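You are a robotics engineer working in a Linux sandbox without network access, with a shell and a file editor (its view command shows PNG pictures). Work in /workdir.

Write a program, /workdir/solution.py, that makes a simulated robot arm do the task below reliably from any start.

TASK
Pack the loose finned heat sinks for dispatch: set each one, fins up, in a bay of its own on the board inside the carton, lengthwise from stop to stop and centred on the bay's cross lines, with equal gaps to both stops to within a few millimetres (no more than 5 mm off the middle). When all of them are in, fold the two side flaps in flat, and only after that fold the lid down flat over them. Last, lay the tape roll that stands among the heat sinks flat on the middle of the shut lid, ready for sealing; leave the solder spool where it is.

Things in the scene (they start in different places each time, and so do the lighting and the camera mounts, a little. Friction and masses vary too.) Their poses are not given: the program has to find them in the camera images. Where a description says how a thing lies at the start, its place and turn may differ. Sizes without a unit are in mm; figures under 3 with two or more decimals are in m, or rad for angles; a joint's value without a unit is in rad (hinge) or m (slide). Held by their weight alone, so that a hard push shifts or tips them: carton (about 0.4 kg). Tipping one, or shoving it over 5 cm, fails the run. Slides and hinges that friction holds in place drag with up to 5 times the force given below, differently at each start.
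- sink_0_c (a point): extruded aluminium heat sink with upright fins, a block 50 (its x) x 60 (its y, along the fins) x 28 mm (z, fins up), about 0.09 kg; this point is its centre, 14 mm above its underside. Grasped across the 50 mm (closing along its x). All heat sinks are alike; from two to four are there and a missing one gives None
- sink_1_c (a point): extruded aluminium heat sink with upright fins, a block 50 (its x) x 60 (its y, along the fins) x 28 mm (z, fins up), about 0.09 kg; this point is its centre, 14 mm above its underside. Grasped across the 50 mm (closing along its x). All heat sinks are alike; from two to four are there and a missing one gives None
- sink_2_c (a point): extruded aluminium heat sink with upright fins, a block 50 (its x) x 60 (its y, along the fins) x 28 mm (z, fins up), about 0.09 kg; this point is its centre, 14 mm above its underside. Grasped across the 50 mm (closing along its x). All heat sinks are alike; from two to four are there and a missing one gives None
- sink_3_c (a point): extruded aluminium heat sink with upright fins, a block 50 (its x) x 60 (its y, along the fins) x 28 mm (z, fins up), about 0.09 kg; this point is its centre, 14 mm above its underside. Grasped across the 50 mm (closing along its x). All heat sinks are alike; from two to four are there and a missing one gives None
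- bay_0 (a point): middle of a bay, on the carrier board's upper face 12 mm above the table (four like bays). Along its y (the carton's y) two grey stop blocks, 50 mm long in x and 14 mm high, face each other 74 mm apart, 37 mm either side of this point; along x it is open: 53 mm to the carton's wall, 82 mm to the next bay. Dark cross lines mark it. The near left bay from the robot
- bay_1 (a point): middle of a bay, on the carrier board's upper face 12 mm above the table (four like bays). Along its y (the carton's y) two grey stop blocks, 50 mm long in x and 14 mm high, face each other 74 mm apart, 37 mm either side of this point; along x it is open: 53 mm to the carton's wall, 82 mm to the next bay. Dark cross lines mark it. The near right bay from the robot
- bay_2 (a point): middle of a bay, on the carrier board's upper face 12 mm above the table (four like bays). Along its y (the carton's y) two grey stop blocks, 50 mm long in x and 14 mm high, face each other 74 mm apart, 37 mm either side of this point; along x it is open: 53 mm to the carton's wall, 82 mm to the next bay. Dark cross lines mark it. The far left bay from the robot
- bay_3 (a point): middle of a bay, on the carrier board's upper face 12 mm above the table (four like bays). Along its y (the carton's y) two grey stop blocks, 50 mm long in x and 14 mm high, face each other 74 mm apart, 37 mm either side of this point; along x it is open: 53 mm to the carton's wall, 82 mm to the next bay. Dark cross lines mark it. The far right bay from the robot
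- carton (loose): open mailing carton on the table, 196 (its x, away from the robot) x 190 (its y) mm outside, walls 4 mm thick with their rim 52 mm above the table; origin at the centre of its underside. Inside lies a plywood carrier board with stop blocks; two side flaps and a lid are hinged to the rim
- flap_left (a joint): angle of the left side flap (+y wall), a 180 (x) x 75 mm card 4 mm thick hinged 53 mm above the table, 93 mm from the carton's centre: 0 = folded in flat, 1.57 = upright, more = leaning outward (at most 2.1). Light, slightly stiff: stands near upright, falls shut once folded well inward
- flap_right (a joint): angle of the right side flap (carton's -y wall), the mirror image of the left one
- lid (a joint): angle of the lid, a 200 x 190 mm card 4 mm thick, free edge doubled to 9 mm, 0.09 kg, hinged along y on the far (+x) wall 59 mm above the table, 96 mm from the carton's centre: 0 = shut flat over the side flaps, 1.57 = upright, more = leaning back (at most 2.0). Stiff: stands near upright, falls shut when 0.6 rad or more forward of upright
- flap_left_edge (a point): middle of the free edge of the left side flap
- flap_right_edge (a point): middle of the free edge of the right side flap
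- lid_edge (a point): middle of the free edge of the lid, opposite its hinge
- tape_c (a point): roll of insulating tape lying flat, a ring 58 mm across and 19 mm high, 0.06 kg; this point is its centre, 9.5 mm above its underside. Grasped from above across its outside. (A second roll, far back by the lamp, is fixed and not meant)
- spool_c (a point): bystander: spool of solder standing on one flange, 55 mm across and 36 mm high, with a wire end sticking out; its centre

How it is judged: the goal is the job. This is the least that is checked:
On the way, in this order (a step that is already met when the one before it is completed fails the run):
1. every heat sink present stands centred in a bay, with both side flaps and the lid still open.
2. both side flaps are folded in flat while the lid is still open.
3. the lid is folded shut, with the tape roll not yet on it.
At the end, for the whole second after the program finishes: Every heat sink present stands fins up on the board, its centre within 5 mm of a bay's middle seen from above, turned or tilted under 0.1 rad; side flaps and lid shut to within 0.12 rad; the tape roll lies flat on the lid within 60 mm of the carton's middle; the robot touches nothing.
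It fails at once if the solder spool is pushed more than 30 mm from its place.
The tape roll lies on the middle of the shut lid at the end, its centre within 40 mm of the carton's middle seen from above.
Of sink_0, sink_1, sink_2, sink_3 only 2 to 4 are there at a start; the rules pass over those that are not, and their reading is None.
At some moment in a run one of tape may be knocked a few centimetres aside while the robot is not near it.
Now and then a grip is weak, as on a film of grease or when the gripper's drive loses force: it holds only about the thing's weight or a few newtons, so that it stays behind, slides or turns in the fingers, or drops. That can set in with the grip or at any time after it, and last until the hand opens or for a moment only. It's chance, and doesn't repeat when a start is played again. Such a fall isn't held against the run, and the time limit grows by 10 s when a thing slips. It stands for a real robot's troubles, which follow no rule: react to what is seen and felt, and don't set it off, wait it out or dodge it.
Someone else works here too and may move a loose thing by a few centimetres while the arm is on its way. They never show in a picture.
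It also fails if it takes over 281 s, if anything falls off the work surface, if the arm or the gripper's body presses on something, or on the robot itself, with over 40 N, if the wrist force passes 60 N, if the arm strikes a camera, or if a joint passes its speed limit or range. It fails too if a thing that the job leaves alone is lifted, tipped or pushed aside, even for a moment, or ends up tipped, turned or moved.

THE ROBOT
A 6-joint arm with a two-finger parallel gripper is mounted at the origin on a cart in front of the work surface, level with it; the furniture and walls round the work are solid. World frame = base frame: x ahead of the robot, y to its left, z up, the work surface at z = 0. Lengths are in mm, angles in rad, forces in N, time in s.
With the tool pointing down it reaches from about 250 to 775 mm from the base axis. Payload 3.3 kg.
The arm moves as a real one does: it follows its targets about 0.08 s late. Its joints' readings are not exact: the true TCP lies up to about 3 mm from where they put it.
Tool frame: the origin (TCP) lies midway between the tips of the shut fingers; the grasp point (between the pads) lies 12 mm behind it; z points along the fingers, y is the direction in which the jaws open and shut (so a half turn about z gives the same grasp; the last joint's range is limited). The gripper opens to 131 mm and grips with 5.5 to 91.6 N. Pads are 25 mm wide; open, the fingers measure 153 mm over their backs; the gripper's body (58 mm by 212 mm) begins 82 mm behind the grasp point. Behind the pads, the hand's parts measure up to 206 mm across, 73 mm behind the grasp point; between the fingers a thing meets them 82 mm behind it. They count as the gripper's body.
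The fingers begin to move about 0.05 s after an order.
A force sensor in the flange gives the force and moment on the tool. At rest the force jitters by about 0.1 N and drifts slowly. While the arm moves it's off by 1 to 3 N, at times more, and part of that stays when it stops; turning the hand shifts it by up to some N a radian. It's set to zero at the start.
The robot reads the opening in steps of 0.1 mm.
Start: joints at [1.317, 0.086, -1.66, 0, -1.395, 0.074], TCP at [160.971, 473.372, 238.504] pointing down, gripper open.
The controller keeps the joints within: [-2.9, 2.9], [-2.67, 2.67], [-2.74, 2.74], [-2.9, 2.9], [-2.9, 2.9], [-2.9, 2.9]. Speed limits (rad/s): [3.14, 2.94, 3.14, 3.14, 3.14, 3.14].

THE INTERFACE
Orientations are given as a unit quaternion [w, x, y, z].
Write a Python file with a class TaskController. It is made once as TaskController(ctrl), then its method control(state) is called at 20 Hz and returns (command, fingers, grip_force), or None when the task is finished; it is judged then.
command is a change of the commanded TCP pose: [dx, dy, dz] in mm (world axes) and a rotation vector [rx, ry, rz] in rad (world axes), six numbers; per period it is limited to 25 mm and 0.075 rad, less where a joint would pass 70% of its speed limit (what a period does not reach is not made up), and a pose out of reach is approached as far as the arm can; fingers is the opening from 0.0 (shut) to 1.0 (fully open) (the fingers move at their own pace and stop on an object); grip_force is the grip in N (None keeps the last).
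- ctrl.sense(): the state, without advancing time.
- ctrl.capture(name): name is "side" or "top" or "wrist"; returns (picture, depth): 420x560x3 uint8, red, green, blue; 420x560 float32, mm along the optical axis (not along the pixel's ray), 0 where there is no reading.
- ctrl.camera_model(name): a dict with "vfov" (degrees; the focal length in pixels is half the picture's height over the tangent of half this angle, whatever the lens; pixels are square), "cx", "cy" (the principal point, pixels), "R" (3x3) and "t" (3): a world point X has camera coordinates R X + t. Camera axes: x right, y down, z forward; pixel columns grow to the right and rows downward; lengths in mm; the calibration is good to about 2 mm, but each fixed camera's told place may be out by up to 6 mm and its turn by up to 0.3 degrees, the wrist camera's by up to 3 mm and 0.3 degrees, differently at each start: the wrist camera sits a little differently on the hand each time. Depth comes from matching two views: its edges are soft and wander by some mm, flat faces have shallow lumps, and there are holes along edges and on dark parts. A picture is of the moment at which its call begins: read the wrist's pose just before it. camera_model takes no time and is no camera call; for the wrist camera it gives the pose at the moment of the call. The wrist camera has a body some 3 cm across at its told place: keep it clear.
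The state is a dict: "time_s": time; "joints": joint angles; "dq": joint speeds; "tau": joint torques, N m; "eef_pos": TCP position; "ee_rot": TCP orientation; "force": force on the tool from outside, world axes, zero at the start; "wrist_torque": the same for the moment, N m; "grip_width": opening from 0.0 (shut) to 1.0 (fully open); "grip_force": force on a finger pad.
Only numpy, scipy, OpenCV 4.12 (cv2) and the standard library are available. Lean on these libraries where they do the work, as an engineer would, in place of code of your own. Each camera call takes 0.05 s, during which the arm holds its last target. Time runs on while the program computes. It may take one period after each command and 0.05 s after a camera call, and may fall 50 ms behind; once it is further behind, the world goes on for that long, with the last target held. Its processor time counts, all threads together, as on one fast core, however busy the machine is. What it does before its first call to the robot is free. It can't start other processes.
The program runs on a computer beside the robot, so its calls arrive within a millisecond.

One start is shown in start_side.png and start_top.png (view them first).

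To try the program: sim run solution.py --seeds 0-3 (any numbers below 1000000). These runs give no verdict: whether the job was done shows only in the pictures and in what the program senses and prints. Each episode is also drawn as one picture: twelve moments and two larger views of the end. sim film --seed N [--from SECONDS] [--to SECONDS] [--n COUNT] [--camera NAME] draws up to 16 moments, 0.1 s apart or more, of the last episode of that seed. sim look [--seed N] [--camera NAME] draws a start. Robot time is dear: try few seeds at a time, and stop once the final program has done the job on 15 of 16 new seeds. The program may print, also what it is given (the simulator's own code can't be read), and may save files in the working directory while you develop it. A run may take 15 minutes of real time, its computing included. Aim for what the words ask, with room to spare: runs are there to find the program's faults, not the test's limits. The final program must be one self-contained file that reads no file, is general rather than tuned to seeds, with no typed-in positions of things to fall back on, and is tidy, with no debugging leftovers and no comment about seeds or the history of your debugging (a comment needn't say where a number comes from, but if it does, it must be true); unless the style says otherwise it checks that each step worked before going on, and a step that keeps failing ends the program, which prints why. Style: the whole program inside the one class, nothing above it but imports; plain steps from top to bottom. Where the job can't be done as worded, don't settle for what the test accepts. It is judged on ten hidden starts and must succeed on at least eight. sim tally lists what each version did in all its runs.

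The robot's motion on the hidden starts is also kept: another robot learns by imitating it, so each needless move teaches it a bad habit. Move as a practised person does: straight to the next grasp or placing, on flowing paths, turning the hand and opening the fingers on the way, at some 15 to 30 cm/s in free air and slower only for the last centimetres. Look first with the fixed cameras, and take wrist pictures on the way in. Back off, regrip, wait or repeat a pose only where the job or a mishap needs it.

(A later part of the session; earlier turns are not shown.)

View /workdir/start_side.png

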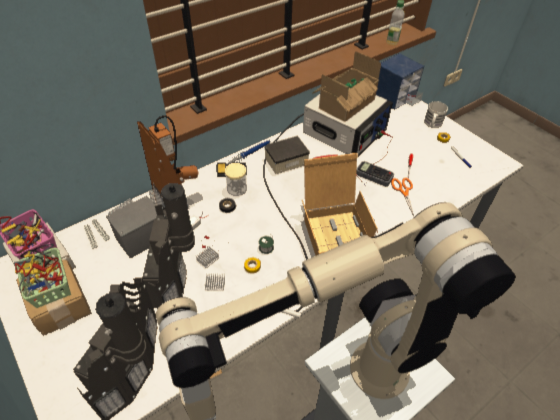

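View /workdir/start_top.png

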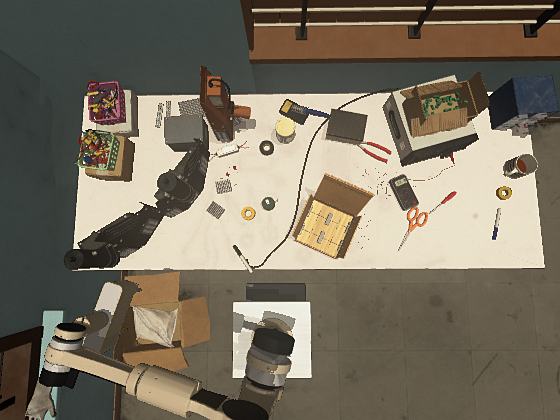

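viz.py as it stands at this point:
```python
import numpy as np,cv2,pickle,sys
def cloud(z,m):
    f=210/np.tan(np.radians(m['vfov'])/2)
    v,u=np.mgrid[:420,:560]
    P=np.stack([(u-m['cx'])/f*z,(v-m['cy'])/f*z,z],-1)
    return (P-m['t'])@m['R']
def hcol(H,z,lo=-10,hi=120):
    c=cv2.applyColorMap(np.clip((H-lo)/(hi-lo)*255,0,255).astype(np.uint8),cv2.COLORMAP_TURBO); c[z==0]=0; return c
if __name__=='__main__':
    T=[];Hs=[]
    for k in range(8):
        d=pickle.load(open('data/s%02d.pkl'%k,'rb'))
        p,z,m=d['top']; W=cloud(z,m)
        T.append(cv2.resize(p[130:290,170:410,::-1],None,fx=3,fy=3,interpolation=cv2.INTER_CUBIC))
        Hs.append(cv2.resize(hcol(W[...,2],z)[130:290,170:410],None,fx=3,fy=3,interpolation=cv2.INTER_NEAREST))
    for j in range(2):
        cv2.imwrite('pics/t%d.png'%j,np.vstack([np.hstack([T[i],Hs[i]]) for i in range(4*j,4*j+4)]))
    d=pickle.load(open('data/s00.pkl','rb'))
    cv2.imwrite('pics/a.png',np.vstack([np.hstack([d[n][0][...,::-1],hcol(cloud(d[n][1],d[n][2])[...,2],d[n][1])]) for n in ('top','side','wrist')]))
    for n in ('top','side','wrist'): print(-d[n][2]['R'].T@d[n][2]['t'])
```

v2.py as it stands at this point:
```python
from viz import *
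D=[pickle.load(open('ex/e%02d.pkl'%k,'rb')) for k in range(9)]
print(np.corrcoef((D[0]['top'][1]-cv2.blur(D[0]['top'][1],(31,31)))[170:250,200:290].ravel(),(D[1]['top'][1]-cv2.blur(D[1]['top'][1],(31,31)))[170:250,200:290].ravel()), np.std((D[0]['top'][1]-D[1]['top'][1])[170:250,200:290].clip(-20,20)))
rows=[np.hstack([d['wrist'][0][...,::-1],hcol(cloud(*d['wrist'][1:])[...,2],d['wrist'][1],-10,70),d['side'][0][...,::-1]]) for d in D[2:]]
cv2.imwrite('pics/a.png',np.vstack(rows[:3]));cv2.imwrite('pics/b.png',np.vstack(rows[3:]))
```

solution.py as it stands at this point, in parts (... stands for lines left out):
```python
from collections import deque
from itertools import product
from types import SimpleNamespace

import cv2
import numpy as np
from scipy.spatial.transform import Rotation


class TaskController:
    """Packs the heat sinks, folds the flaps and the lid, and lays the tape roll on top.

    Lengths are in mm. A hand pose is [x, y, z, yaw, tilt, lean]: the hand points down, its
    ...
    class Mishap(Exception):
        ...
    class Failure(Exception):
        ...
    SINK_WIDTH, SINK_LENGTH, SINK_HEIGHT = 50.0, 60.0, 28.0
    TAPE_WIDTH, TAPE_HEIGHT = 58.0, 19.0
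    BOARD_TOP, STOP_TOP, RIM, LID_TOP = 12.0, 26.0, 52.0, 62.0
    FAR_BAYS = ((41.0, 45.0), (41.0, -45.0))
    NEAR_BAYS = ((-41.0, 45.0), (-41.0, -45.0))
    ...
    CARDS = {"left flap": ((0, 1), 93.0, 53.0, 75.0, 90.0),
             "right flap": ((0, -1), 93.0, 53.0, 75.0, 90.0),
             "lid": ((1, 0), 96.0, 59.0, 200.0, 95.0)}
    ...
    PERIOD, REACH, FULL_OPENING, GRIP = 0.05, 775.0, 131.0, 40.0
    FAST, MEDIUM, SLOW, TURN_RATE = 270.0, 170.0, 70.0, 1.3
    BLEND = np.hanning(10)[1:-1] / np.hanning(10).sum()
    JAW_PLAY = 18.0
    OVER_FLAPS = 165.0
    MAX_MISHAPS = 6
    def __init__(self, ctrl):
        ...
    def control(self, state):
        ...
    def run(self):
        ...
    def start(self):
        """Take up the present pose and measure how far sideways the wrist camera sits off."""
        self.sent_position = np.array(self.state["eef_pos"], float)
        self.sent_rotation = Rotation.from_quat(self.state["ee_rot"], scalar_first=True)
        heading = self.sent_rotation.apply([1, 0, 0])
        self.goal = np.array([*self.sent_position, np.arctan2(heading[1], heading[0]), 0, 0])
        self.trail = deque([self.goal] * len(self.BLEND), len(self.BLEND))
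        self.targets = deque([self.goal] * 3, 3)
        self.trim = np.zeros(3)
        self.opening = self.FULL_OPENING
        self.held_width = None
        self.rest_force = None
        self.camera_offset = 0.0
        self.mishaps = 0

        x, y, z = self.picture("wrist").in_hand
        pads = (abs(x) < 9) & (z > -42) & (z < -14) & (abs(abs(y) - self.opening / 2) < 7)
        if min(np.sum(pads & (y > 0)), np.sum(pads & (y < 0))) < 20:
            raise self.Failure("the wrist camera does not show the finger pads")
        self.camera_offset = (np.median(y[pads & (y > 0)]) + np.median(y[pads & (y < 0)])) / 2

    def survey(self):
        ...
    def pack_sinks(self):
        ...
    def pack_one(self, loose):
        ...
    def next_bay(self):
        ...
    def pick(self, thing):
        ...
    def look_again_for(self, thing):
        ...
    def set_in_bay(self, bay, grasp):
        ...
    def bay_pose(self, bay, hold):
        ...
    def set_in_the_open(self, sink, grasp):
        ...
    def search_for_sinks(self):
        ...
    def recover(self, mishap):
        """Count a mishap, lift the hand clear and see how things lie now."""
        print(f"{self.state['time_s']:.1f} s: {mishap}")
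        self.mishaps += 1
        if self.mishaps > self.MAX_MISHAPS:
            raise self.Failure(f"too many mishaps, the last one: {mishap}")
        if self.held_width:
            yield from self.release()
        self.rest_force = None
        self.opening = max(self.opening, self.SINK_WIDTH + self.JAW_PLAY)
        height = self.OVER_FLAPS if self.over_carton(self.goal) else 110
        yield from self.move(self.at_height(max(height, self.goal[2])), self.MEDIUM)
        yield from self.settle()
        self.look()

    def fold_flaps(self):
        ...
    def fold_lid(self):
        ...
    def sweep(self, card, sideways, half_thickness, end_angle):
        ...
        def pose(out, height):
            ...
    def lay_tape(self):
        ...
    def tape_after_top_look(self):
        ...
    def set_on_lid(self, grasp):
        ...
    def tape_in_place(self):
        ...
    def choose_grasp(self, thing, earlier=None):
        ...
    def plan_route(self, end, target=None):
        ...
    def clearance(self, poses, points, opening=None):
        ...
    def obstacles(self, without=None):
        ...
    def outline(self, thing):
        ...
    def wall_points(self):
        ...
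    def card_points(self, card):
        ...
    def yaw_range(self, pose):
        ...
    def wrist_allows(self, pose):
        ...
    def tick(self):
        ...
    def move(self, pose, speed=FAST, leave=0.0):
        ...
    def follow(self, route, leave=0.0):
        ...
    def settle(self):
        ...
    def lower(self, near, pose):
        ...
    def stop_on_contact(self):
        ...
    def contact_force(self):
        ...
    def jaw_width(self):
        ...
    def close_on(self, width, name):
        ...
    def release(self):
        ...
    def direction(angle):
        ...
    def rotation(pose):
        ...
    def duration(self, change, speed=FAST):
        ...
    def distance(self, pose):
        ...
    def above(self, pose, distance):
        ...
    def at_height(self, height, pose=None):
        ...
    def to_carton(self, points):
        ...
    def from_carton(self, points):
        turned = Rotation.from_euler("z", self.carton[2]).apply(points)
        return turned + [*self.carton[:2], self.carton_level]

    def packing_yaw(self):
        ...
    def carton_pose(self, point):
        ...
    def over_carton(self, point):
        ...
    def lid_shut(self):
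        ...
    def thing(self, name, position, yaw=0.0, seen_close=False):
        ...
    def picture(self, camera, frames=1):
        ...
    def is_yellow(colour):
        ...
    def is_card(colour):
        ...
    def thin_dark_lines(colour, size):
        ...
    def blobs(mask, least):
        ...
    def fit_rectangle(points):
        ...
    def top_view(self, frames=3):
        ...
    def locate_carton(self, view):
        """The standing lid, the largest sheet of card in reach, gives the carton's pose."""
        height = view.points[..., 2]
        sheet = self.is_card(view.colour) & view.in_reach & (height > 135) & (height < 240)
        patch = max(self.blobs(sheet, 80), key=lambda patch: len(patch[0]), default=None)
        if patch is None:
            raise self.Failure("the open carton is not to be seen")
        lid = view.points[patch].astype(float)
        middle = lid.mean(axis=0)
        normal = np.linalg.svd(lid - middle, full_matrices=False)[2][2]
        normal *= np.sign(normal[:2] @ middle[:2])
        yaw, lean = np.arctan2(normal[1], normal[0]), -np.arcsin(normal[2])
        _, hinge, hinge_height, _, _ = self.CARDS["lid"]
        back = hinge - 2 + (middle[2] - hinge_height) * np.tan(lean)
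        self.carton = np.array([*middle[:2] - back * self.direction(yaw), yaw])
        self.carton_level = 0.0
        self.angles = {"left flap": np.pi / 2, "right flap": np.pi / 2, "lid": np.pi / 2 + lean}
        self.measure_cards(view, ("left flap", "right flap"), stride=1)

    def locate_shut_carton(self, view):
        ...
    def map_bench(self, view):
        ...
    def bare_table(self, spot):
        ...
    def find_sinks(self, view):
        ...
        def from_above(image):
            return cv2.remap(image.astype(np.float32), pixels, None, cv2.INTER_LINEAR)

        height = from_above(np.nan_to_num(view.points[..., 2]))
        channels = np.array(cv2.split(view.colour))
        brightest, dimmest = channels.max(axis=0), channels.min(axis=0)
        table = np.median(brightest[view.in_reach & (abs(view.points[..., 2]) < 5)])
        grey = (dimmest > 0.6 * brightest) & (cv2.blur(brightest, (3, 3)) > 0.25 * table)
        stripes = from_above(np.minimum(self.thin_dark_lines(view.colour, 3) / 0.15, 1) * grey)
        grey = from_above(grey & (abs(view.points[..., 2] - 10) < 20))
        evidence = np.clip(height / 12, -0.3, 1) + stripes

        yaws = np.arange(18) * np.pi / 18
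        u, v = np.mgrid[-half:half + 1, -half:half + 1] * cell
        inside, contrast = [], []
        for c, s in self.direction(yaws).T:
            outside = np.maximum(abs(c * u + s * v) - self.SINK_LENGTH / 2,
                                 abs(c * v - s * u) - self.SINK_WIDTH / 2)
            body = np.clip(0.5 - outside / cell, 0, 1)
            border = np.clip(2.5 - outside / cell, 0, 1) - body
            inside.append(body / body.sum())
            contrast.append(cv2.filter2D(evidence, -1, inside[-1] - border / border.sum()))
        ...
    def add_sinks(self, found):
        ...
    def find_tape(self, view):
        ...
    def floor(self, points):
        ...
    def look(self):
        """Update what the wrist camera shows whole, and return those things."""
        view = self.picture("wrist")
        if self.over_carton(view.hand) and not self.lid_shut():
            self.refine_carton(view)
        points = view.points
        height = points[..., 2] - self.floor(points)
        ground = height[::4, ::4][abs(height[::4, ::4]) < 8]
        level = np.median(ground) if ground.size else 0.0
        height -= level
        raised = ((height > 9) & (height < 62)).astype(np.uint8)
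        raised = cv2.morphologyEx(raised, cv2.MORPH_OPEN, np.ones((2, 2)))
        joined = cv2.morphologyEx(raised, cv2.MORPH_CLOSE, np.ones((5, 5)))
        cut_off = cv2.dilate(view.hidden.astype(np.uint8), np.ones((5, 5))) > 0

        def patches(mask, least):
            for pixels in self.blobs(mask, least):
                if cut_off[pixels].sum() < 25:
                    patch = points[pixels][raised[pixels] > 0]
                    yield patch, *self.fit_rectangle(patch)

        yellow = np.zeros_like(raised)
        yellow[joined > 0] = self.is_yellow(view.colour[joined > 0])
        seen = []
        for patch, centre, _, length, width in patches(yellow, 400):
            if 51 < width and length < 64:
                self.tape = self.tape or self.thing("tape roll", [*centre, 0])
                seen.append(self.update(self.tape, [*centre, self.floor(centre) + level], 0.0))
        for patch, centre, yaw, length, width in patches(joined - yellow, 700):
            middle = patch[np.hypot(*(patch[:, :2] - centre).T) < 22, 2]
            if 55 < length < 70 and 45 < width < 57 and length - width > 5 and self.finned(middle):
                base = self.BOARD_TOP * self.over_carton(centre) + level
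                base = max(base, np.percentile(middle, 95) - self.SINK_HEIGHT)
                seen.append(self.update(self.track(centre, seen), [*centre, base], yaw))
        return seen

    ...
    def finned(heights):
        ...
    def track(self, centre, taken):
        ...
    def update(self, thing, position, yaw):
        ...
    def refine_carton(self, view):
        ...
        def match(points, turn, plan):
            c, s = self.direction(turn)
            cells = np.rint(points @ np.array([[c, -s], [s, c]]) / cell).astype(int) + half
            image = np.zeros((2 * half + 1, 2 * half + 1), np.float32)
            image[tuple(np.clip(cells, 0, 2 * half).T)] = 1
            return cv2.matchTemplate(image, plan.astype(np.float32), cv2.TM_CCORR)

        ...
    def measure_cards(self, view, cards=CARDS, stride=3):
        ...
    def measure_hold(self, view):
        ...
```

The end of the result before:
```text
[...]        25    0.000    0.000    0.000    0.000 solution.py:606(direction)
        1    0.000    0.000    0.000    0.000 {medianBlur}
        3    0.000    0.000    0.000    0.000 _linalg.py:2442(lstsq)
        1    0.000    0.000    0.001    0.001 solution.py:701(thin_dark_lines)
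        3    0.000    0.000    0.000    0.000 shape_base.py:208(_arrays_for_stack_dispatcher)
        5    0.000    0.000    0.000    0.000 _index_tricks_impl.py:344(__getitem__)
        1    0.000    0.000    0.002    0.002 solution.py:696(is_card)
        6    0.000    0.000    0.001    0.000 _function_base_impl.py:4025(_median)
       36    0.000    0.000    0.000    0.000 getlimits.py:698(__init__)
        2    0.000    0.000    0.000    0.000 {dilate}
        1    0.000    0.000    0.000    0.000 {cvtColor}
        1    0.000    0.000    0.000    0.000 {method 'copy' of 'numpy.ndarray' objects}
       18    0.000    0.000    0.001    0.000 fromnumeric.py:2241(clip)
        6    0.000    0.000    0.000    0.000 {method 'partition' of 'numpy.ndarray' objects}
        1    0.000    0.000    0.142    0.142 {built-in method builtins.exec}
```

```bash
cd /workdir; cat > ed.py <<'E'
s=open('solution.py').read()
def rep(a,b,n=1):
    global s
    assert s.count(a)>=1,a
    assert n==0 or s.count(a)==n,(a,s.count(a))
    s=s.replace(a,b)
def cut(a,b,new):
    global s
    i=s.index(a); j=s.index(b,i); s=s[:i]+new+s[j:]
def save(): open('solution.py','w').write(s)
E
cat > p2.py <<'E'
from ed import *
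rep("from scipy.spatial","from scipy.signal import fftconvolve\nfrom scipy.spatial")
rep("raised = cv2.morphologyEx(raised, cv2.MORPH_OPEN, np.ones((2, 2)))","raised = cv2.morphologyEx(raised, cv2.MORPH_OPEN, np.ones((3, 3)))")
rep("cv2.filter2D(evidence, -1, inside[-1] - border / border.sum())",'fftconvolve(evidence, np.float32(inside[-1] - border / border.sum()), "same")')
rep("return cv2.matchTemplate(image, plan.astype(np.float32), cv2.TM_CCORR)",'return fftconvolve(image, plan.astype(np.float32), "valid")')
rep('''        self.angles = {"left flap": np.pi / 2, "right flap": np.pi / 2, "lid": np.pi / 2 + lean}
''','''        # A flap seen edge on is taken to lean out as far as it can, until the wrist camera sees it.
        self.angles = {"left flap": 2.1, "right flap": 2.1, "lid": np.pi / 2 + lean}
''')
save()
E
python3 p2.py; wc solution.py; python3 off.py | grep -v '^    \[' | head -40
cat > devtail.py <<'E'

_T=TaskController
import pickle,os,time
np.set_printoptions(precision=2,suppress=True,linewidth=200)
class _Ctl:
    def __init__(s,c,o): s.c=c; s.o=o; s.n=0
    def sense(s): return s.c.sense()
    def camera_model(s,n): s.m=s.c.camera_model(n); s.st=s.c.sense(); return s.m
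    def capture(s,n):
        p,z=s.c.capture(n)
        pickle.dump({'state':s.st,n:(p,z,s.m),'model':{k:getattr(s.o,k,None) for k in('carton','carton_level','angles','camera_offset','held_width')}},open('%s/%06.2f_%s_%d.pkl'%(s.o.dir,s.st['time_s'],n,s.n),'wb')); s.n+=1
        return p,z
class TaskController(_T):
    def __init__(s,c):
        k=0
        while True:
            try: s.dir='runs/r%03d'%k; os.makedirs(s.dir); break
            except FileExistsError: k+=1
        super().__init__(_Ctl(c,s)); s.lf=open(s.dir+'/log.txt','w',buffering=1); s.tf=open(s.dir+'/traj.txt','w',buffering=1); print(s.dir)
    def P(s,*a): print('%.2f'%s.state['time_s'],*a,file=s.lf)
    def control(s,st):
        r=super().control(st)
        print(*np.round(np.r_[st['time_s'],st['eef_pos'],s.targets[-1],s.trim,st['force'],st['grip_width']*131,st['grip_force'],st['joints'],Rotation.from_quat(st['ee_rot'],scalar_first=True).as_quat()],3),file=s.tf)
        return r
    def survey(s):
        super().survey(); s.P('survey',s.carton,s.angles,[(k.position,round(k.yaw,2)) for k in s.sinks],s.tape.position,s.camera_offset)
    def look(s):
        r=super().look(); s.P('look',s.state['eef_pos'],[(k.name[0],k.position,round(float(k.yaw),2),k.bay,s.to_carton(k.position) if s.over_carton(k.position) else '') for k in r])
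        return r
    def refine_carton(s,v):
        r=super().refine_carton(v); s.P('carton',r,s.carton[:2],'%.3f %.1f'%(s.carton[2],s.carton_level)); return r
    def measure_cards(s,*a,**k):
        super().measure_cards(*a,**k); s.P('cards',np.array(list(s.angles.values())))
    def measure_hold(s,v):
        r=super().measure_hold(v); s.P('hold',r); return r
    def close_on(s,w,n):
        s.P('close',s.goal); yield from super().close_on(w,n); s.P('closed',s.jaw_width())
    def release(s):
        s.P('release',s.goal,s.state['eef_pos']-s.goal[:3],s.state['force']); yield from super().release()
    def pick(s,t):
        g=yield from super().pick(t); s.P('picked',g); return g
    def plan_route(s,*a):
        t=time.process_time(); r=super().plan_route(*a); s.P('route',r,'%.3f'%(time.process_time()-t)); return r
    def recover(s,m):
        s.P('MISHAP',m); yield from super().recover(m)
    def run(s):
        yield from super().run()
        print('n',s.sink_count,'err',[np.r_[s.to_carton(k.position)-k.bay,np.sin(k.yaw-s.packing_yaw())] if k.bay else None for k in s.sinks],'tape',s.tape and s.to_carton(s.tape.position),np.array(list(s.angles.values())))
E
cat > go.sh <<'E'
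cat solution.py devtail.py > dev.py; sim run dev.py --seeds $1
E
sh go.sh 1; cat runs/r000/log.txt
```

```text
 1017  5682 50987 solution.py
cpu 0.14838643100000004 0.251031711
7 off 0.8 [ 440.73 -227.02   -0.37] {'left flap': 1.95, 'right flap': 1.82, 'lid': 1.7} tape [446.06  41.15   0.  ] 836 3398
cpu 0.07975919300000012 0.19606438799999992
6 off 2.1 [ 450.53 -291.93   -0.37] {'left flap': 2.1, 'right flap': 1.86, 'lid': 1.73} tape [541.25 119.25   0.  ] 822 3511
cpu 0.06326598199999989 0.1444009610000001
5 off 1.4 [ 479.18 -253.53   -0.41] {'left flap': 2.04, 'right flap': 1.81, 'lid': 1.83} tape [399.53 301.95   0.  ] 871 4166
cpu 0.08761694500000017 0.20864655199999982
4 off 2.4 [ 452.64 -249.25   -0.36] {'left flap': 1.75, 'right flap': 1.99, 'lid': 1.86} tape [436.   239.02   0.  ] 837 4261
cpu 0.0225007960000001 0.14903972600000026
3 off -0.7 [ 430.04 -214.4    -0.16] {'left flap': 1.86, 'right flap': 1.97, 'lid': 1.8} tape [560.88 129.87   0.  ] 828 4360
cpu 0.0801035299999997 0.18409785000000056
2 off 1.5 [ 404.99 -268.97   -0.26] {'left flap': 2.1, 'right flap': 1.83, 'lid': 1.79} tape [457.31 135.23   0.  ] 821 3367
cpu 0.026304804999999654 0.14782297899999985
1 off 2.0 [ 445.31 -324.74   -0.42] {'left flap': 1.84, 'right flap': 1.92, 'lid': 1.77} tape [646.77 161.3    0.  ] 790 3580
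cpu 0.09518033700000039 0.2062687849999998
0 off 2.4 [ 454.92 -234.19   -0.47] {'left flap': 1.87, 'right flap': 1.87, 'lid': 1.8} tape [656.76  80.56   0.  ] 819 4343
2 0.017 [('heat sink', array([556.  , 113.65,  -0.85]), np.float64(1.08)), ('heat sink', array([433.93,  34.46,  -0.85]), np.float64(0.63))] [ 454.92 -234.19   -0.47] 0.0 {'left flap': 1.87, 'right flap': 1.87, 'lid': 1.8}
3 0.015 [('heat sink', array([434.69,  36.53,  -0.02]), np.float64(0.61))] [ 454.92 -234.19   -0.47] 0.0 {'left flap': 1.87, 'right flap': 1.87, 'lid': 1.8}
4 0.017 [('heat sink', array([434.68,  36.12,   0.21]), np.float64(0.62))] [ 454.92 -234.19   -0.47] 0.0 {'left flap': 1.87, 'right flap': 1.87, 'lid': 1.8}
5 0.015 [] [ 454.92 -234.19   -0.47] 0.0 {'left flap': 1.87, 'right flap': 1.87, 'lid': 1.8}
6 0.039 [] [ 446.55 -231.66   -0.46] -0.41784954 {'left flap': 1.84, 'right flap': 1.87, 'lid': 1.83}
7 0.042 [] [ 446.03 -232.07   -0.46] -0.014389038 {'left flap': 1.84, 'right flap': 1.87, 'lid': 1.83}
8 0.039 [] [ 446.92 -231.46   -0.46] -0.6377497 {'left flap': 1.84, 'right flap': 1.8, 'lid': 1.83}
   rect 4081 (array([434.69,  36.53]), np.float64(0.6143633002898344), np.float64(62.53804609619351), np.float64(49.96103174337432))
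   rect 7021 (array([434.68,  36.12]), np.float64(0.6200488163220174), np.float64(63.311644782333985), np.float64(50.94913165500961))
         5043 function calls in 0.043 seconds

   Ordered by: internal time

   ncalls  tottime  percall  cumtime  percall filename:lineno(function)
       36    0.007    0.000    0.007    0.000 {built-in method scipy.fft._pocketfft.pypocketfft.r2c}
       18    0.004    0.000    0.004    0.000 {built-in method scipy.fft._pocketfft.pypocketfft.c2r}
        4    0.003    0.001    0.003    0.001 solution.py:629(to_carton)
        1    0.002    0.002    0.029    0.029 solution.py:931(refine_carton)
       18    0.002    0.000    0.020    0.001 solution.py:948(match)
        1    0.002    0.002    0.003    0.003 solution.py:985(measure_cards)
        2    0.002    0.001    0.002    0.001 {connectedComponentsWithStats}
        1    0.002    0.002    0.006    0.006 solution.py:660(picture)
        4    0.002    0.000    0.002    0.000 {morphologyEx}
        1    0.001    0.001    0.003    0.003 solution.py:859(floor)
seed 1: ran (49.93 s, 0.23 s of it while the program computed)
  peaks (forces smoothed over 0.04 s; joint_speed as a share of its limit): {'wrist_N': 47.0, 'joint_speed': 0.45}; upsets: ['tape knocked at 39.9 s']
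  printed:
    runs/r000
    29.9 s: the heat sink is not where it was seen
    34.0 s: the heat sink is not where it was seen
    Done: heat sinks packed, carton shut, tape roll on the lid.
    n 3 err [array([-1.79, -1.58, -0.  ]), array([-1.53, -0.88,  0.  ]), array([-0.52, -1.48, -0.01])] tape [-0.23  0.55] [ 0.01 -0.   -0.04]
seed 1 drawn, picture: /workdir/pics/film_10_1.png
1 run
0.00 cards [1.86 1.97 1.81]
0.00 survey [ 428.4  -213.73   -0.16] {'left flap': np.float64(1.8551783504099109), 'right flap': np.float64(1.9655227525412768), 'lid': np.float64(1.8053932243473865)} [(array([448., 289.,   0.]), np.float64(0.0)), (array([564.,  17.,   0.]), np.float64(1.22)), (array([692.,  41.,   0.]), np.float64(1.4))] [560.92 130.     0.  ] -0.6990471
0.00 route [array([564.  ,  17.  , 122.  ,   1.22,   0.  ,   0.  ])] 0.008
2.33 look [449.33 144.   156.47] [('t', array([560.81, 117.77,   0.5 ]), 0.0, None, ''), ('h', array([450.06, 274.05,   0.5 ]), 1.48, None, ''), ('h', array([561.14, 122.6 ,   0.5 ]), 0.17, None, '')]
2.33 route [array([564.  ,  17.  , 122.  ,   1.22,   0.  ,   0.  ])] 0.008
2.83 look [528.35  55.46 133.87] [('h', array([696.29,  27.22,   0.93]), 1.39, None, '')]
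3.42 look [565.15  16.42 166.75] [('h', array([695.71,  28.16,   1.03]), 1.43, None, ''), ('h', array([566.16,   2.36,   1.03]), 1.18, None, '')]
3.42 route [array([566.16,   2.36, 123.03,   1.18,   0.  ,   0.  ])] 0.008
3.62 look [564.62  16.34 167.25] [('h', array([696.1 ,  28.11,   1.05]), 1.43, None, ''), ('h', array([566.86,   3.28,   1.05]), 1.2, None, '')]
3.98 look [566.16   4.53 116.54] [('t', array([562.29, 119.84,   1.09]), 0.0, None, ''), ('h', array([696.39,  27.93,   1.09]), 1.4, None, ''), ('h', array([566.92,   3.27,   1.09]), 1.18, None, '')]
5.03 close [566.92   3.27  13.09   1.18   0.     0.  ]
5.28 closed 49.701707577374606
5.62 picked namespace(pose=array([566.92,   3.27,  13.09,   1.18,   0.  ,   0.  ]), width=50.0, room=np.float32(44.28824), direct=True, cost=np.float64(3.1368730503700912))
5.62 route [array([431.69, -16.09, 175.  ,   0.02,   0.13,   0.  ]), array([ 471.17, -175.15,  175.  ,   -1.73,    0.32,    0.  ])] 0.012
7.92 cards [1.85 1.97 1.84]
7.92 carton True [ 424.73 -218.8 ] -0.176 -0.2
7.92 hold namespace(centre=array([ 1.47,  0.  , -3.82]), pitch=np.float64(-0.0031606554264490484))
8.47 cards [1.85 1.97 1.84]
8.47 carton True [ 425.34 -219.3 ] -0.176 -0.2
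8.47 hold namespace(centre=array([ 1.42,  0.  , -3.82]), pitch=np.float64(-0.001566910654413312))
9.43 release [ 468.96 -180.32   29.02   -1.75    0.3     0.  ] [ 0.84 -0.38 -0.95] [-11.4    8.29  35.63]
10.22 cards [1.85 1.97 1.84]
10.22 carton True [ 425.25 -219.73] -0.178 -0.1
10.22 look [ 466.8  -179.48   97.42] [('h', array([ 471.53, -181.07,   11.8 ]), 1.39, (41.0, 45.0), array([38.73, 46.23]))]
10.22 route [array([526.61, -60.04, 165.  ,  -1.75,   0.18,   0.  ]), array([696.39,  27.93, 123.09,  -1.74,   0.  ,   0.  ])] 0.012
11.53 look [647.85  -0.53 137.51] []
12.12 look [695.97  26.16 166.45] [('h', array([694.96,  37.4 ,   1.06]), 1.43, None, '')]
12.72 look [695.31  34.49 111.71] [('h', array([694.56,  35.73,   0.94]), 1.41, None, '')]
13.78 close [694.56  35.73  12.94  -1.73   0.     0.  ]
14.03 closed 49.701707577374606
14.38 picked namespace(pose=array([694.56,  35.73,  12.94,  -1.73,   0.  ,   0.  ]), width=50.0, room=np.float32(34.67714), direct=True, cost=np.float64(0.22778760087624014))
14.38 route [array([451.21, -95.16, 175.  ,  -1.73,   0.  ,   0.  ]), array([ 453.06, -270.44,  175.  ,   -1.75,    0.3 ,    0.  ])] 0.084
16.18 cards [1.85 1.98 1.84]
16.18 carton True [ 426.07 -218.88] -0.177 0.3
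16.18 hold namespace(centre=array([ 0.38,  0.  , -1.21]), pitch=np.float64(0.047224429729812646))
16.73 cards [1.85 1.98 1.84]
16.73 carton True [ 426.59 -219.15] -0.178 0.3
16.73 hold namespace(centre=array([ 0.28,  0.  , -1.16]), pitch=np.float64(0.04479680554421678))
17.68 release [ 454.03 -268.85   31.17   -1.75    0.3    -0.04] [ 0.43 -0.25 -0.44] [-10.86   7.54  27.35]
18.48 cards [1.85 1.97 1.84]
18.48 carton True [ 426.34 -219.64] -0.178 0.3
18.48 look [ 452.69 -265.99   98.55] [('h', array([ 458.42, -269.16,   11.62]), 1.39, (41.0, -45.0), array([ 40.35, -43.06]))]
18.48 route [array([451.74, -60.85, 165.  ,  -1.71,   0.18,   0.05]), array([448.09, 252.29, 120.3 ,  -1.66,   0.  ,   0.2 ])] 0.008
20.48 look [446.   197.47 128.75] [('t', array([562.19, 121.65,   0.69]), 0.0, None, ''), ('h', array([450.68, 279.49,   0.69]), 1.5, None, '')]
20.88 look [449.5  258.33 105.21] [('h', array([450.58, 277.88,   0.98]), 1.49, None, '')]
21.93 close [450.58 277.88  12.98  -1.65   0.     0.2 ]
22.18 closed 49.701707577374606
22.52 picked namespace(pose=array([450.58, 277.88,  12.98,  -1.65,   0.  ,   0.2 ]), width=50.0, room=np.float32(34.99733), direct=True, cost=np.float64(1.1081379977538721))
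22.52 route [array([413.49, -15.9 , 175.  ,  -1.71,   0.  ,   0.2 ]), array([ 394.03, -167.69,  175.  ,   -1.75,    0.  ,    0.2 ])] 0.008
24.23 cards [1.85 1.97 1.84]
24.23 carton True [ 425.16 -219.6 ] -0.177 0.4
24.23 hold namespace(centre=array([ 2.21,  0.  , -4.97]), pitch=np.float64(-0.1874673519220285))
24.77 cards [1.85 1.97 1.84]
24.77 carton True [ 425.84 -219.91] -0.178 0.9
24.77 hold namespace(centre=array([ 2.14,  0.  , -4.87]), pitch=np.float64(-0.20641809178039366))
25.82 release [ 393.71 -165.04   22.99   -1.75    0.      0.21] [ 0.    0.02 -0.52] [-10.99   6.6   48.48]
26.62 cards [1.85 1.97 1.84]
26.62 carton True [ 425.98 -220.32] -0.183 1.1
26.62 look [ 391.89 -163.37   94.63] [('h', array([ 392.99, -167.52,   12.91]), 1.41, (-41.0, 45.0), array([-42.05,  45.9 ])), ('h', array([ 472.77, -182.32,   12.91]), 1.39, (41.0, 45.0), array([39.09, 45.88]))]
26.62 route [array([460.87, -50.15, 165.  ,  -0.98,   0.  ,   0.12]), array([561.14, 122.6 , 122.5 ,   0.17,   0.  ,   0.  ])] 0.008
28.23 look [536.57  82.69 134.21] [('t', array([560.52, 121.83,   0.81]), 0.0, None, '')]
28.82 look [562.02 122.13 167.98] [('h', array([558.14, 118.05,   0.63]), 2.78, None, '')]
28.82 route [array([558.14, 118.05, 122.63,  -0.36,   0.  ,   0.  ])] 0.004
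29.27 look [560.1  122.71 151.13] [('t', array([559.84, 121.9 ,   0.57]), 0.0, None, '')]
29.88 look [559.24 118.08 164.54] [('t', array([560.28, 122.55,   0.54]), 0.0, None, '')]
29.88 MISHAP the heat sink is not where it was seen
30.38 look [558.03 116.46 164.36] [('t', array([560.22, 122.69,   0.58]), 0.0, None, '')]
30.38 route [array([ 417.24, -157.68,  231.11,   -1.75,    0.  ,    0.  ])] 0.004
31.98 cards [1.85 1.98 1.84]
31.98 carton True [ 425.65 -219.01] -0.176 -0.0
31.98 look [ 416.34 -158.13  230.99] [('h', array([ 456.5 , -271.09,   12.57]), 1.39, (41.0, -45.0), array([ 39.47, -45.88])), ('h', array([ 471.43, -179.56,   12.57]), 1.39, (41.0, 45.0), array([38.18, 46.85])), ('h', array([ 393.05, -165.08,   12.57]), 1.41, (-41.0, 45.0), array([-41.52,  47.41]))]
31.98 route [array([316.  , 121.  , 122.  ,  -2.09,   0.  ,   0.  ])] 0.008
32.92 look [370.26 -36.93 182.72] [('h', array([ 392.37, -168.9 ,   12.16]), 1.4, (-41.0, 45.0), array([-41.52,  43.52])), ('h', array([ 471.84, -183.12,   12.16]), 1.4, (41.0, 45.0), array([39.21, 43.42]))]
32.92 route [array([316.  , 121.  , 122.  ,  -2.09,   0.  ,   0.  ])] 0.008
33.42 look [331.21  71.56 140.26] []
34.02 look [315.89 120.46 165.63] []
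34.02 MISHAP the heat sink is not where it was seen
34.52 look [315.91 121.22 166.4 ] []
38.52 cards [0.02 0.44 0.07]
38.52 carton False [ 425.65 -219.01] -0.176 -0.0
40.17 cards [ 0.02  0.01 -0.04]
41.83 cards [ 0.01 -0.   -0.04]
41.83 route [array([533.01,  94.46, 116.  ,  -1.75,   0.  ,   0.  ])] 0.008
42.58 look [454.15 -47.88 152.04] []
42.58 route [array([533.01,  94.46, 116.  ,  -1.75,   0.  ,   0.  ])] 0.004
43.02 look [506.36  47.01 130.31] [('t', array([535.82,  87.72,   0.45]), 0.0, None, '')]
43.38 look [534.4   92.38 107.04] [('t', array([534.88,  87.71,   0.52]), 0.0, None, '')]
44.42 close [534.88  87.71   6.52  -1.75   0.     0.  ]
44.67 closed 54.860618996798294
45.02 picked namespace(pose=array([534.88,  87.71,   6.52,  -1.75,   0.  ,   0.  ]), width=58.0, room=np.float32(37.79071), direct=True, cost=np.float64(0.18312292716996464))
45.02 route [array([ 425.65, -219.01,  113.96,   -1.75,    0.  ,    0.  ])] 0.004
47.12 release [ 425.65 -219.01   68.96   -1.75    0.      0.  ] [ 0.2   0.87 -1.37] [-4.09  4.94 -0.18]
48.17 look [ 426.41 -219.65  151.69] [('t', array([ 425.51, -218.43,   61.26]), 0.0, None, array([-0.23,  0.55]))]
```

```bash
cd /workdir; awk '($1>8.7&&$1<9.9)||($1>17.2&&$1<17.9)||($1>25.2&&$1<26.1){print $1,$2,$3,$4,"|",$5,$6,$7,"|",$11,$12,$13,"|",$14,$15,$16,"|",$17,$18}' runs/r000/traj.txt; cat > show.py <<'E'
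import sys,glob
from viz import *
r=sys.argv[1]; out=[]
for t in sys.argv[2:]:
    fs=sorted(glob.glob('runs/%s/*.pkl'%r)); f=min(fs,key=lambda f:abs(float(f.split('/')[-1].split('_')[0])-float(t)))
    d=pickle.load(open(f,'rb')); n=f.split('_')[1]; p,z,m=d[n]
    im=np.hstack([p[...,::-1],hcol(cloud(z,m)[...,2],z,-10,70)])[:340].copy(); cv2.putText(im,f[5:],(5,335),0,.5,(255,255,255)); out.append(im)
if len(out)%2: out.append(out[0]*0)
im=np.vstack([np.hstack(out[i:i+2]) for i in range(0,len(out),2)])
cv2.imwrite('pics/a.png',cv2.resize(im,None,fx=.85,fy=.85,interpolation=3))
E
python3 show.py r000 2.33 2.83 7.92 8.47 10.22 16.73 28.82 38.52 40.17 48.17
```

View /workdir/pics/a.png

View /workdir/pics/film_10_1.png

```text
8.725 473.446 -180.506 104.418 | 469.455 -179.672 77.962 | 0.712 -1.253 0.1 | -4.268 4.702 -1.935 | 49.702 39.997
8.775 473.03 -180.675 95.454 | 469.547 -179.833 70.326 | 0.712 -1.253 0.1 | -4.369 4.717 -2.013 | 49.702 39.997
8.825 472.713 -180.819 86.668 | 469.646 -179.942 63.497 | 0.712 -1.253 0.1 | -4.408 3.828 -2.2 | 49.702 39.997
8.875 472.577 -180.956 78.414 | 469.721 -180.014 57.677 | 0.712 -1.253 0.1 | -4.829 4.412 -2.19 | 49.702 39.997
8.925 472.506 -181.025 70.925 | 469.764 -180.054 52.857 | 0.712 -1.253 0.1 | -5.53 5.257 -3.076 | 49.702 39.997
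8.975 472.42 -181.084 64.356 | 469.782 -180.071 48.81 | 0.712 -1.253 0.1 | -5.315 4.558 -2.725 | 49.702 39.997
9.025 472.407 -181.13 58.722 | 469.786 -180.075 45.189 | 0.317 -1.093 -1.022 | -4.697 4.173 -2.648 | 49.702 39.997
9.075 472.353 -181.115 53.797 | 469.786 -180.075 41.689 | -0.068 -0.937 -1.988 | -4.855 4.494 -2.046 | 49.702 39.997
9.125 472.22 -181.084 49.113 | 469.786 -180.075 38.28 | -0.434 -0.786 -2.786 | -4.921 5.141 -1.076 | 49.702 39.997
9.175 471.709 -180.986 44.278 | 469.786 -180.075 35.193 | -0.722 -0.649 -3.379 | -4.029 5.214 -1.652 | 49.702 39.997
9.225 470.874 -180.818 39.43 | 469.786 -180.075 32.688 | -0.885 -0.537 -3.736 | -3.578 5.191 -1.611 | 49.702 39.997
9.275 469.982 -180.588 34.889 | 469.786 -180.075 30.938 | -0.915 -0.46 -3.841 | -4.893 5.506 -2.191 | 49.702 39.997
9.325 469.208 -180.374 31.047 | 469.786 -180.075 29.943 | -0.828 -0.416 -3.7 | -5.089 5.075 -2.074 | 49.702 39.997
9.375 468.96 -180.319 28.52 | 468.96 -180.319 29.02 | -0.828 -0.416 -3.7 | -14.524 7.527 30.994 | 49.702 40.0
9.425 469.8 -180.701 28.065 | 468.96 -180.319 29.02 | -0.88 -0.336 -3.474 | -11.4 8.293 35.634 | 49.702 40.135
9.475 470.34 -181.033 28.187 | 468.96 -180.319 29.02 | -1.087 -0.229 -3.349 | -10.614 9.03 27.587 | 49.702 40.091
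9.525 470.042 -181.015 27.728 | 468.96 -180.319 29.02 | -1.249 -0.125 -3.155 | -3.799 4.419 0.538 | 54.735 0.0
9.575 469.151 -180.738 27.045 | 468.96 -180.319 29.02 | -1.277 -0.062 -2.858 | -4.842 5.662 -0.517 | 62.788 0.0
9.625 468.467 -180.508 26.531 | 468.966 -180.317 29.218 | -1.203 -0.033 -2.485 | -4.933 4.907 -0.6 | 66.185 0.0
9.675 468.151 -180.409 26.295 | 468.99 -180.31 30.114 | -1.082 -0.02 -2.064 | -4.404 5.232 -0.807 | 67.318 0.0
9.725 468.116 -180.39 26.264 | 469.049 -180.293 32.277 | -0.953 -0.008 -1.568 | -4.154 4.868 -0.458 | 67.821 0.0
9.775 468.016 -180.338 26.31 | 469.152 -180.262 36.08 | -0.803 -0.003 -0.867 | -4.125 4.703 -0.631 | 67.947 0.0
9.825 466.826 -179.801 26.936 | 469.294 -180.22 41.666 | -0.464 -0.075 0.162 | -3.722 4.916 -1.292 | 67.947 0.0
9.875 464.953 -178.881 29.002 | 469.452 -180.173 49.034 | -0.464 -0.075 0.162 | -4.883 4.965 -2.311 | 67.947 0.0
17.225 456.125 -271.744 66.181 | 454.17 -269.616 48.237 | 0.725 0.174 0.879 | -4.642 5.334 -3.637 | 49.702 40.001
17.275 456.254 -271.839 60.833 | 454.17 -269.616 44.737 | 0.412 0.507 -0.681 | -4.77 4.44 -1.902 | 49.702 40.0
17.325 456.425 -271.682 55.641 | 454.17 -269.616 41.328 | 0.074 0.817 -2.001 | -4.514 4.359 -2.735 | 49.702 40.0
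17.375 456.216 -271.143 50.109 | 454.17 -269.616 38.24 | -0.233 1.046 -3.012 | -4.654 4.126 -2.528 | 49.702 40.0
17.425 455.508 -270.322 44.413 | 454.17 -269.616 35.736 | -0.434 1.152 -3.66 | -4.994 4.609 -2.783 | 49.702 40.001
17.475 454.623 -269.477 39.08 | 454.17 -269.616 33.986 | -0.502 1.132 -3.936 | -4.071 4.943 -2.355 | 49.702 40.001
17.525 453.814 -268.785 34.584 | 454.17 -269.616 32.99 | -0.448 1.007 -3.868 | -4.371 5.314 -2.382 | 49.702 40.001
17.575 453.378 -268.421 31.44 | 454.17 -269.616 32.578 | -0.448 1.007 -3.868 | -6.666 5.795 4.415 | 49.702 40.003
17.625 454.026 -268.848 30.67 | 454.026 -268.848 31.17 | -0.448 1.007 -3.868 | -10.879 10.616 31.868 | 49.702 40.114
17.675 454.459 -269.102 30.734 | 454.026 -268.848 31.17 | -0.5 0.976 -3.676 | -10.863 7.535 27.351 | 49.702 40.11
17.725 455.303 -269.297 30.897 | 454.026 -268.848 31.17 | -0.692 1.043 -3.635 | -7.967 7.061 17.943 | 49.702 40.064
17.775 455.376 -269.01 30.368 | 454.026 -268.848 31.17 | -0.894 1.068 -3.515 | -3.921 4.99 0.424 | 54.735 0.0
17.825 454.585 -268.423 29.441 | 454.026 -268.848 31.17 | -0.978 1.004 -3.255 | -4.602 5.675 -1.176 | 62.788 0.0
17.875 453.958 -268.053 28.856 | 454.027 -268.853 31.374 | -0.968 0.885 -2.908 | -4.546 5.108 -0.847 | 66.185 0.0
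25.225 396.386 -165.615 71.333 | 393.953 -165.288 51.124 | 1.453 -0.193 2.355 | -4.168 4.368 -0.431 | 49.702 39.986
25.275 396.602 -165.356 64.157 | 393.996 -165.303 46.403 | 1.453 -0.193 2.355 | -3.346 4.614 -0.212 | 49.702 39.988
25.325 396.609 -165.21 57.617 | 394.014 -165.309 42.397 | 1.453 -0.193 2.355 | -3.598 4.311 -0.043 | 49.702 39.987
25.375 396.325 -165.113 51.921 | 394.018 -165.311 38.785 | 1.104 -0.221 1.287 | -4.694 4.946 -0.955 | 49.702 39.988
25.425 396.052 -165.127 47.135 | 394.018 -165.311 35.285 | 0.799 -0.249 0.36 | -4.836 4.644 0.28 | 49.702 39.987
25.475 395.914 -165.316 42.749 | 394.018 -165.311 31.876 | 0.515 -0.248 -0.445 | -3.873 4.377 -0.027 | 49.702 39.987
25.525 395.716 -165.459 38.401 | 394.018 -165.311 28.789 | 0.26 -0.226 -1.117 | -3.955 3.913 -0.784 | 49.702 39.988
25.575 395.305 -165.489 34.08 | 394.018 -165.311 26.284 | 0.067 -0.199 -1.632 | -4.382 4.548 0.223 | 49.702 39.987
25.625 394.797 -165.391 29.973 | 394.018 -165.311 24.534 | -0.05 -0.187 -1.96 | -3.706 4.009 -0.886 | 49.702 39.987
25.675 394.291 -165.259 26.418 | 394.018 -165.311 23.539 | -0.091 -0.195 -2.085 | -3.743 4.074 -1.019 | 49.702 39.988
25.725 393.841 -165.132 23.652 | 394.018 -165.311 23.126 | -0.064 -0.221 -2.013 | -3.843 3.769 -1.03 | 49.702 39.988
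25.775 393.712 -165.039 22.493 | 393.712 -165.039 22.993 | -0.064 -0.221 -2.013 | -11.499 5.581 50.242 | 49.702 40.016
25.825 393.712 -165.024 22.473 | 393.712 -165.039 22.993 | -0.037 -0.248 -1.923 | -10.99 6.6 48.476 | 49.702 40.007
25.875 393.707 -165.033 22.481 | 393.712 -165.039 22.993 | -0.036 -0.249 -1.846 | -11.169 6.626 48.871 | 49.702 40.007
25.925 394.024 -165.31 21.908 | 393.712 -165.039 22.993 | -0.083 -0.209 -1.683 | -2.466 4.59 1.843 | 54.861 0.0
25.975 394.046 -165.399 21.686 | 393.712 -165.039 22.993 | -0.133 -0.155 -1.487 | -4.167 4.538 -0.598 | 62.788 0.0
26.025 393.968 -165.334 21.638 | 393.714 -165.041 23.188 | -0.172 -0.11 -1.284 | -3.995 4.399 0.165 | 66.185 0.0
26.075 393.915 -165.32 21.615 | 393.723 -165.049 24.073 | -0.202 -0.068 -1.065 | -3.621 4.136 0.629 | 67.318 0.0
```

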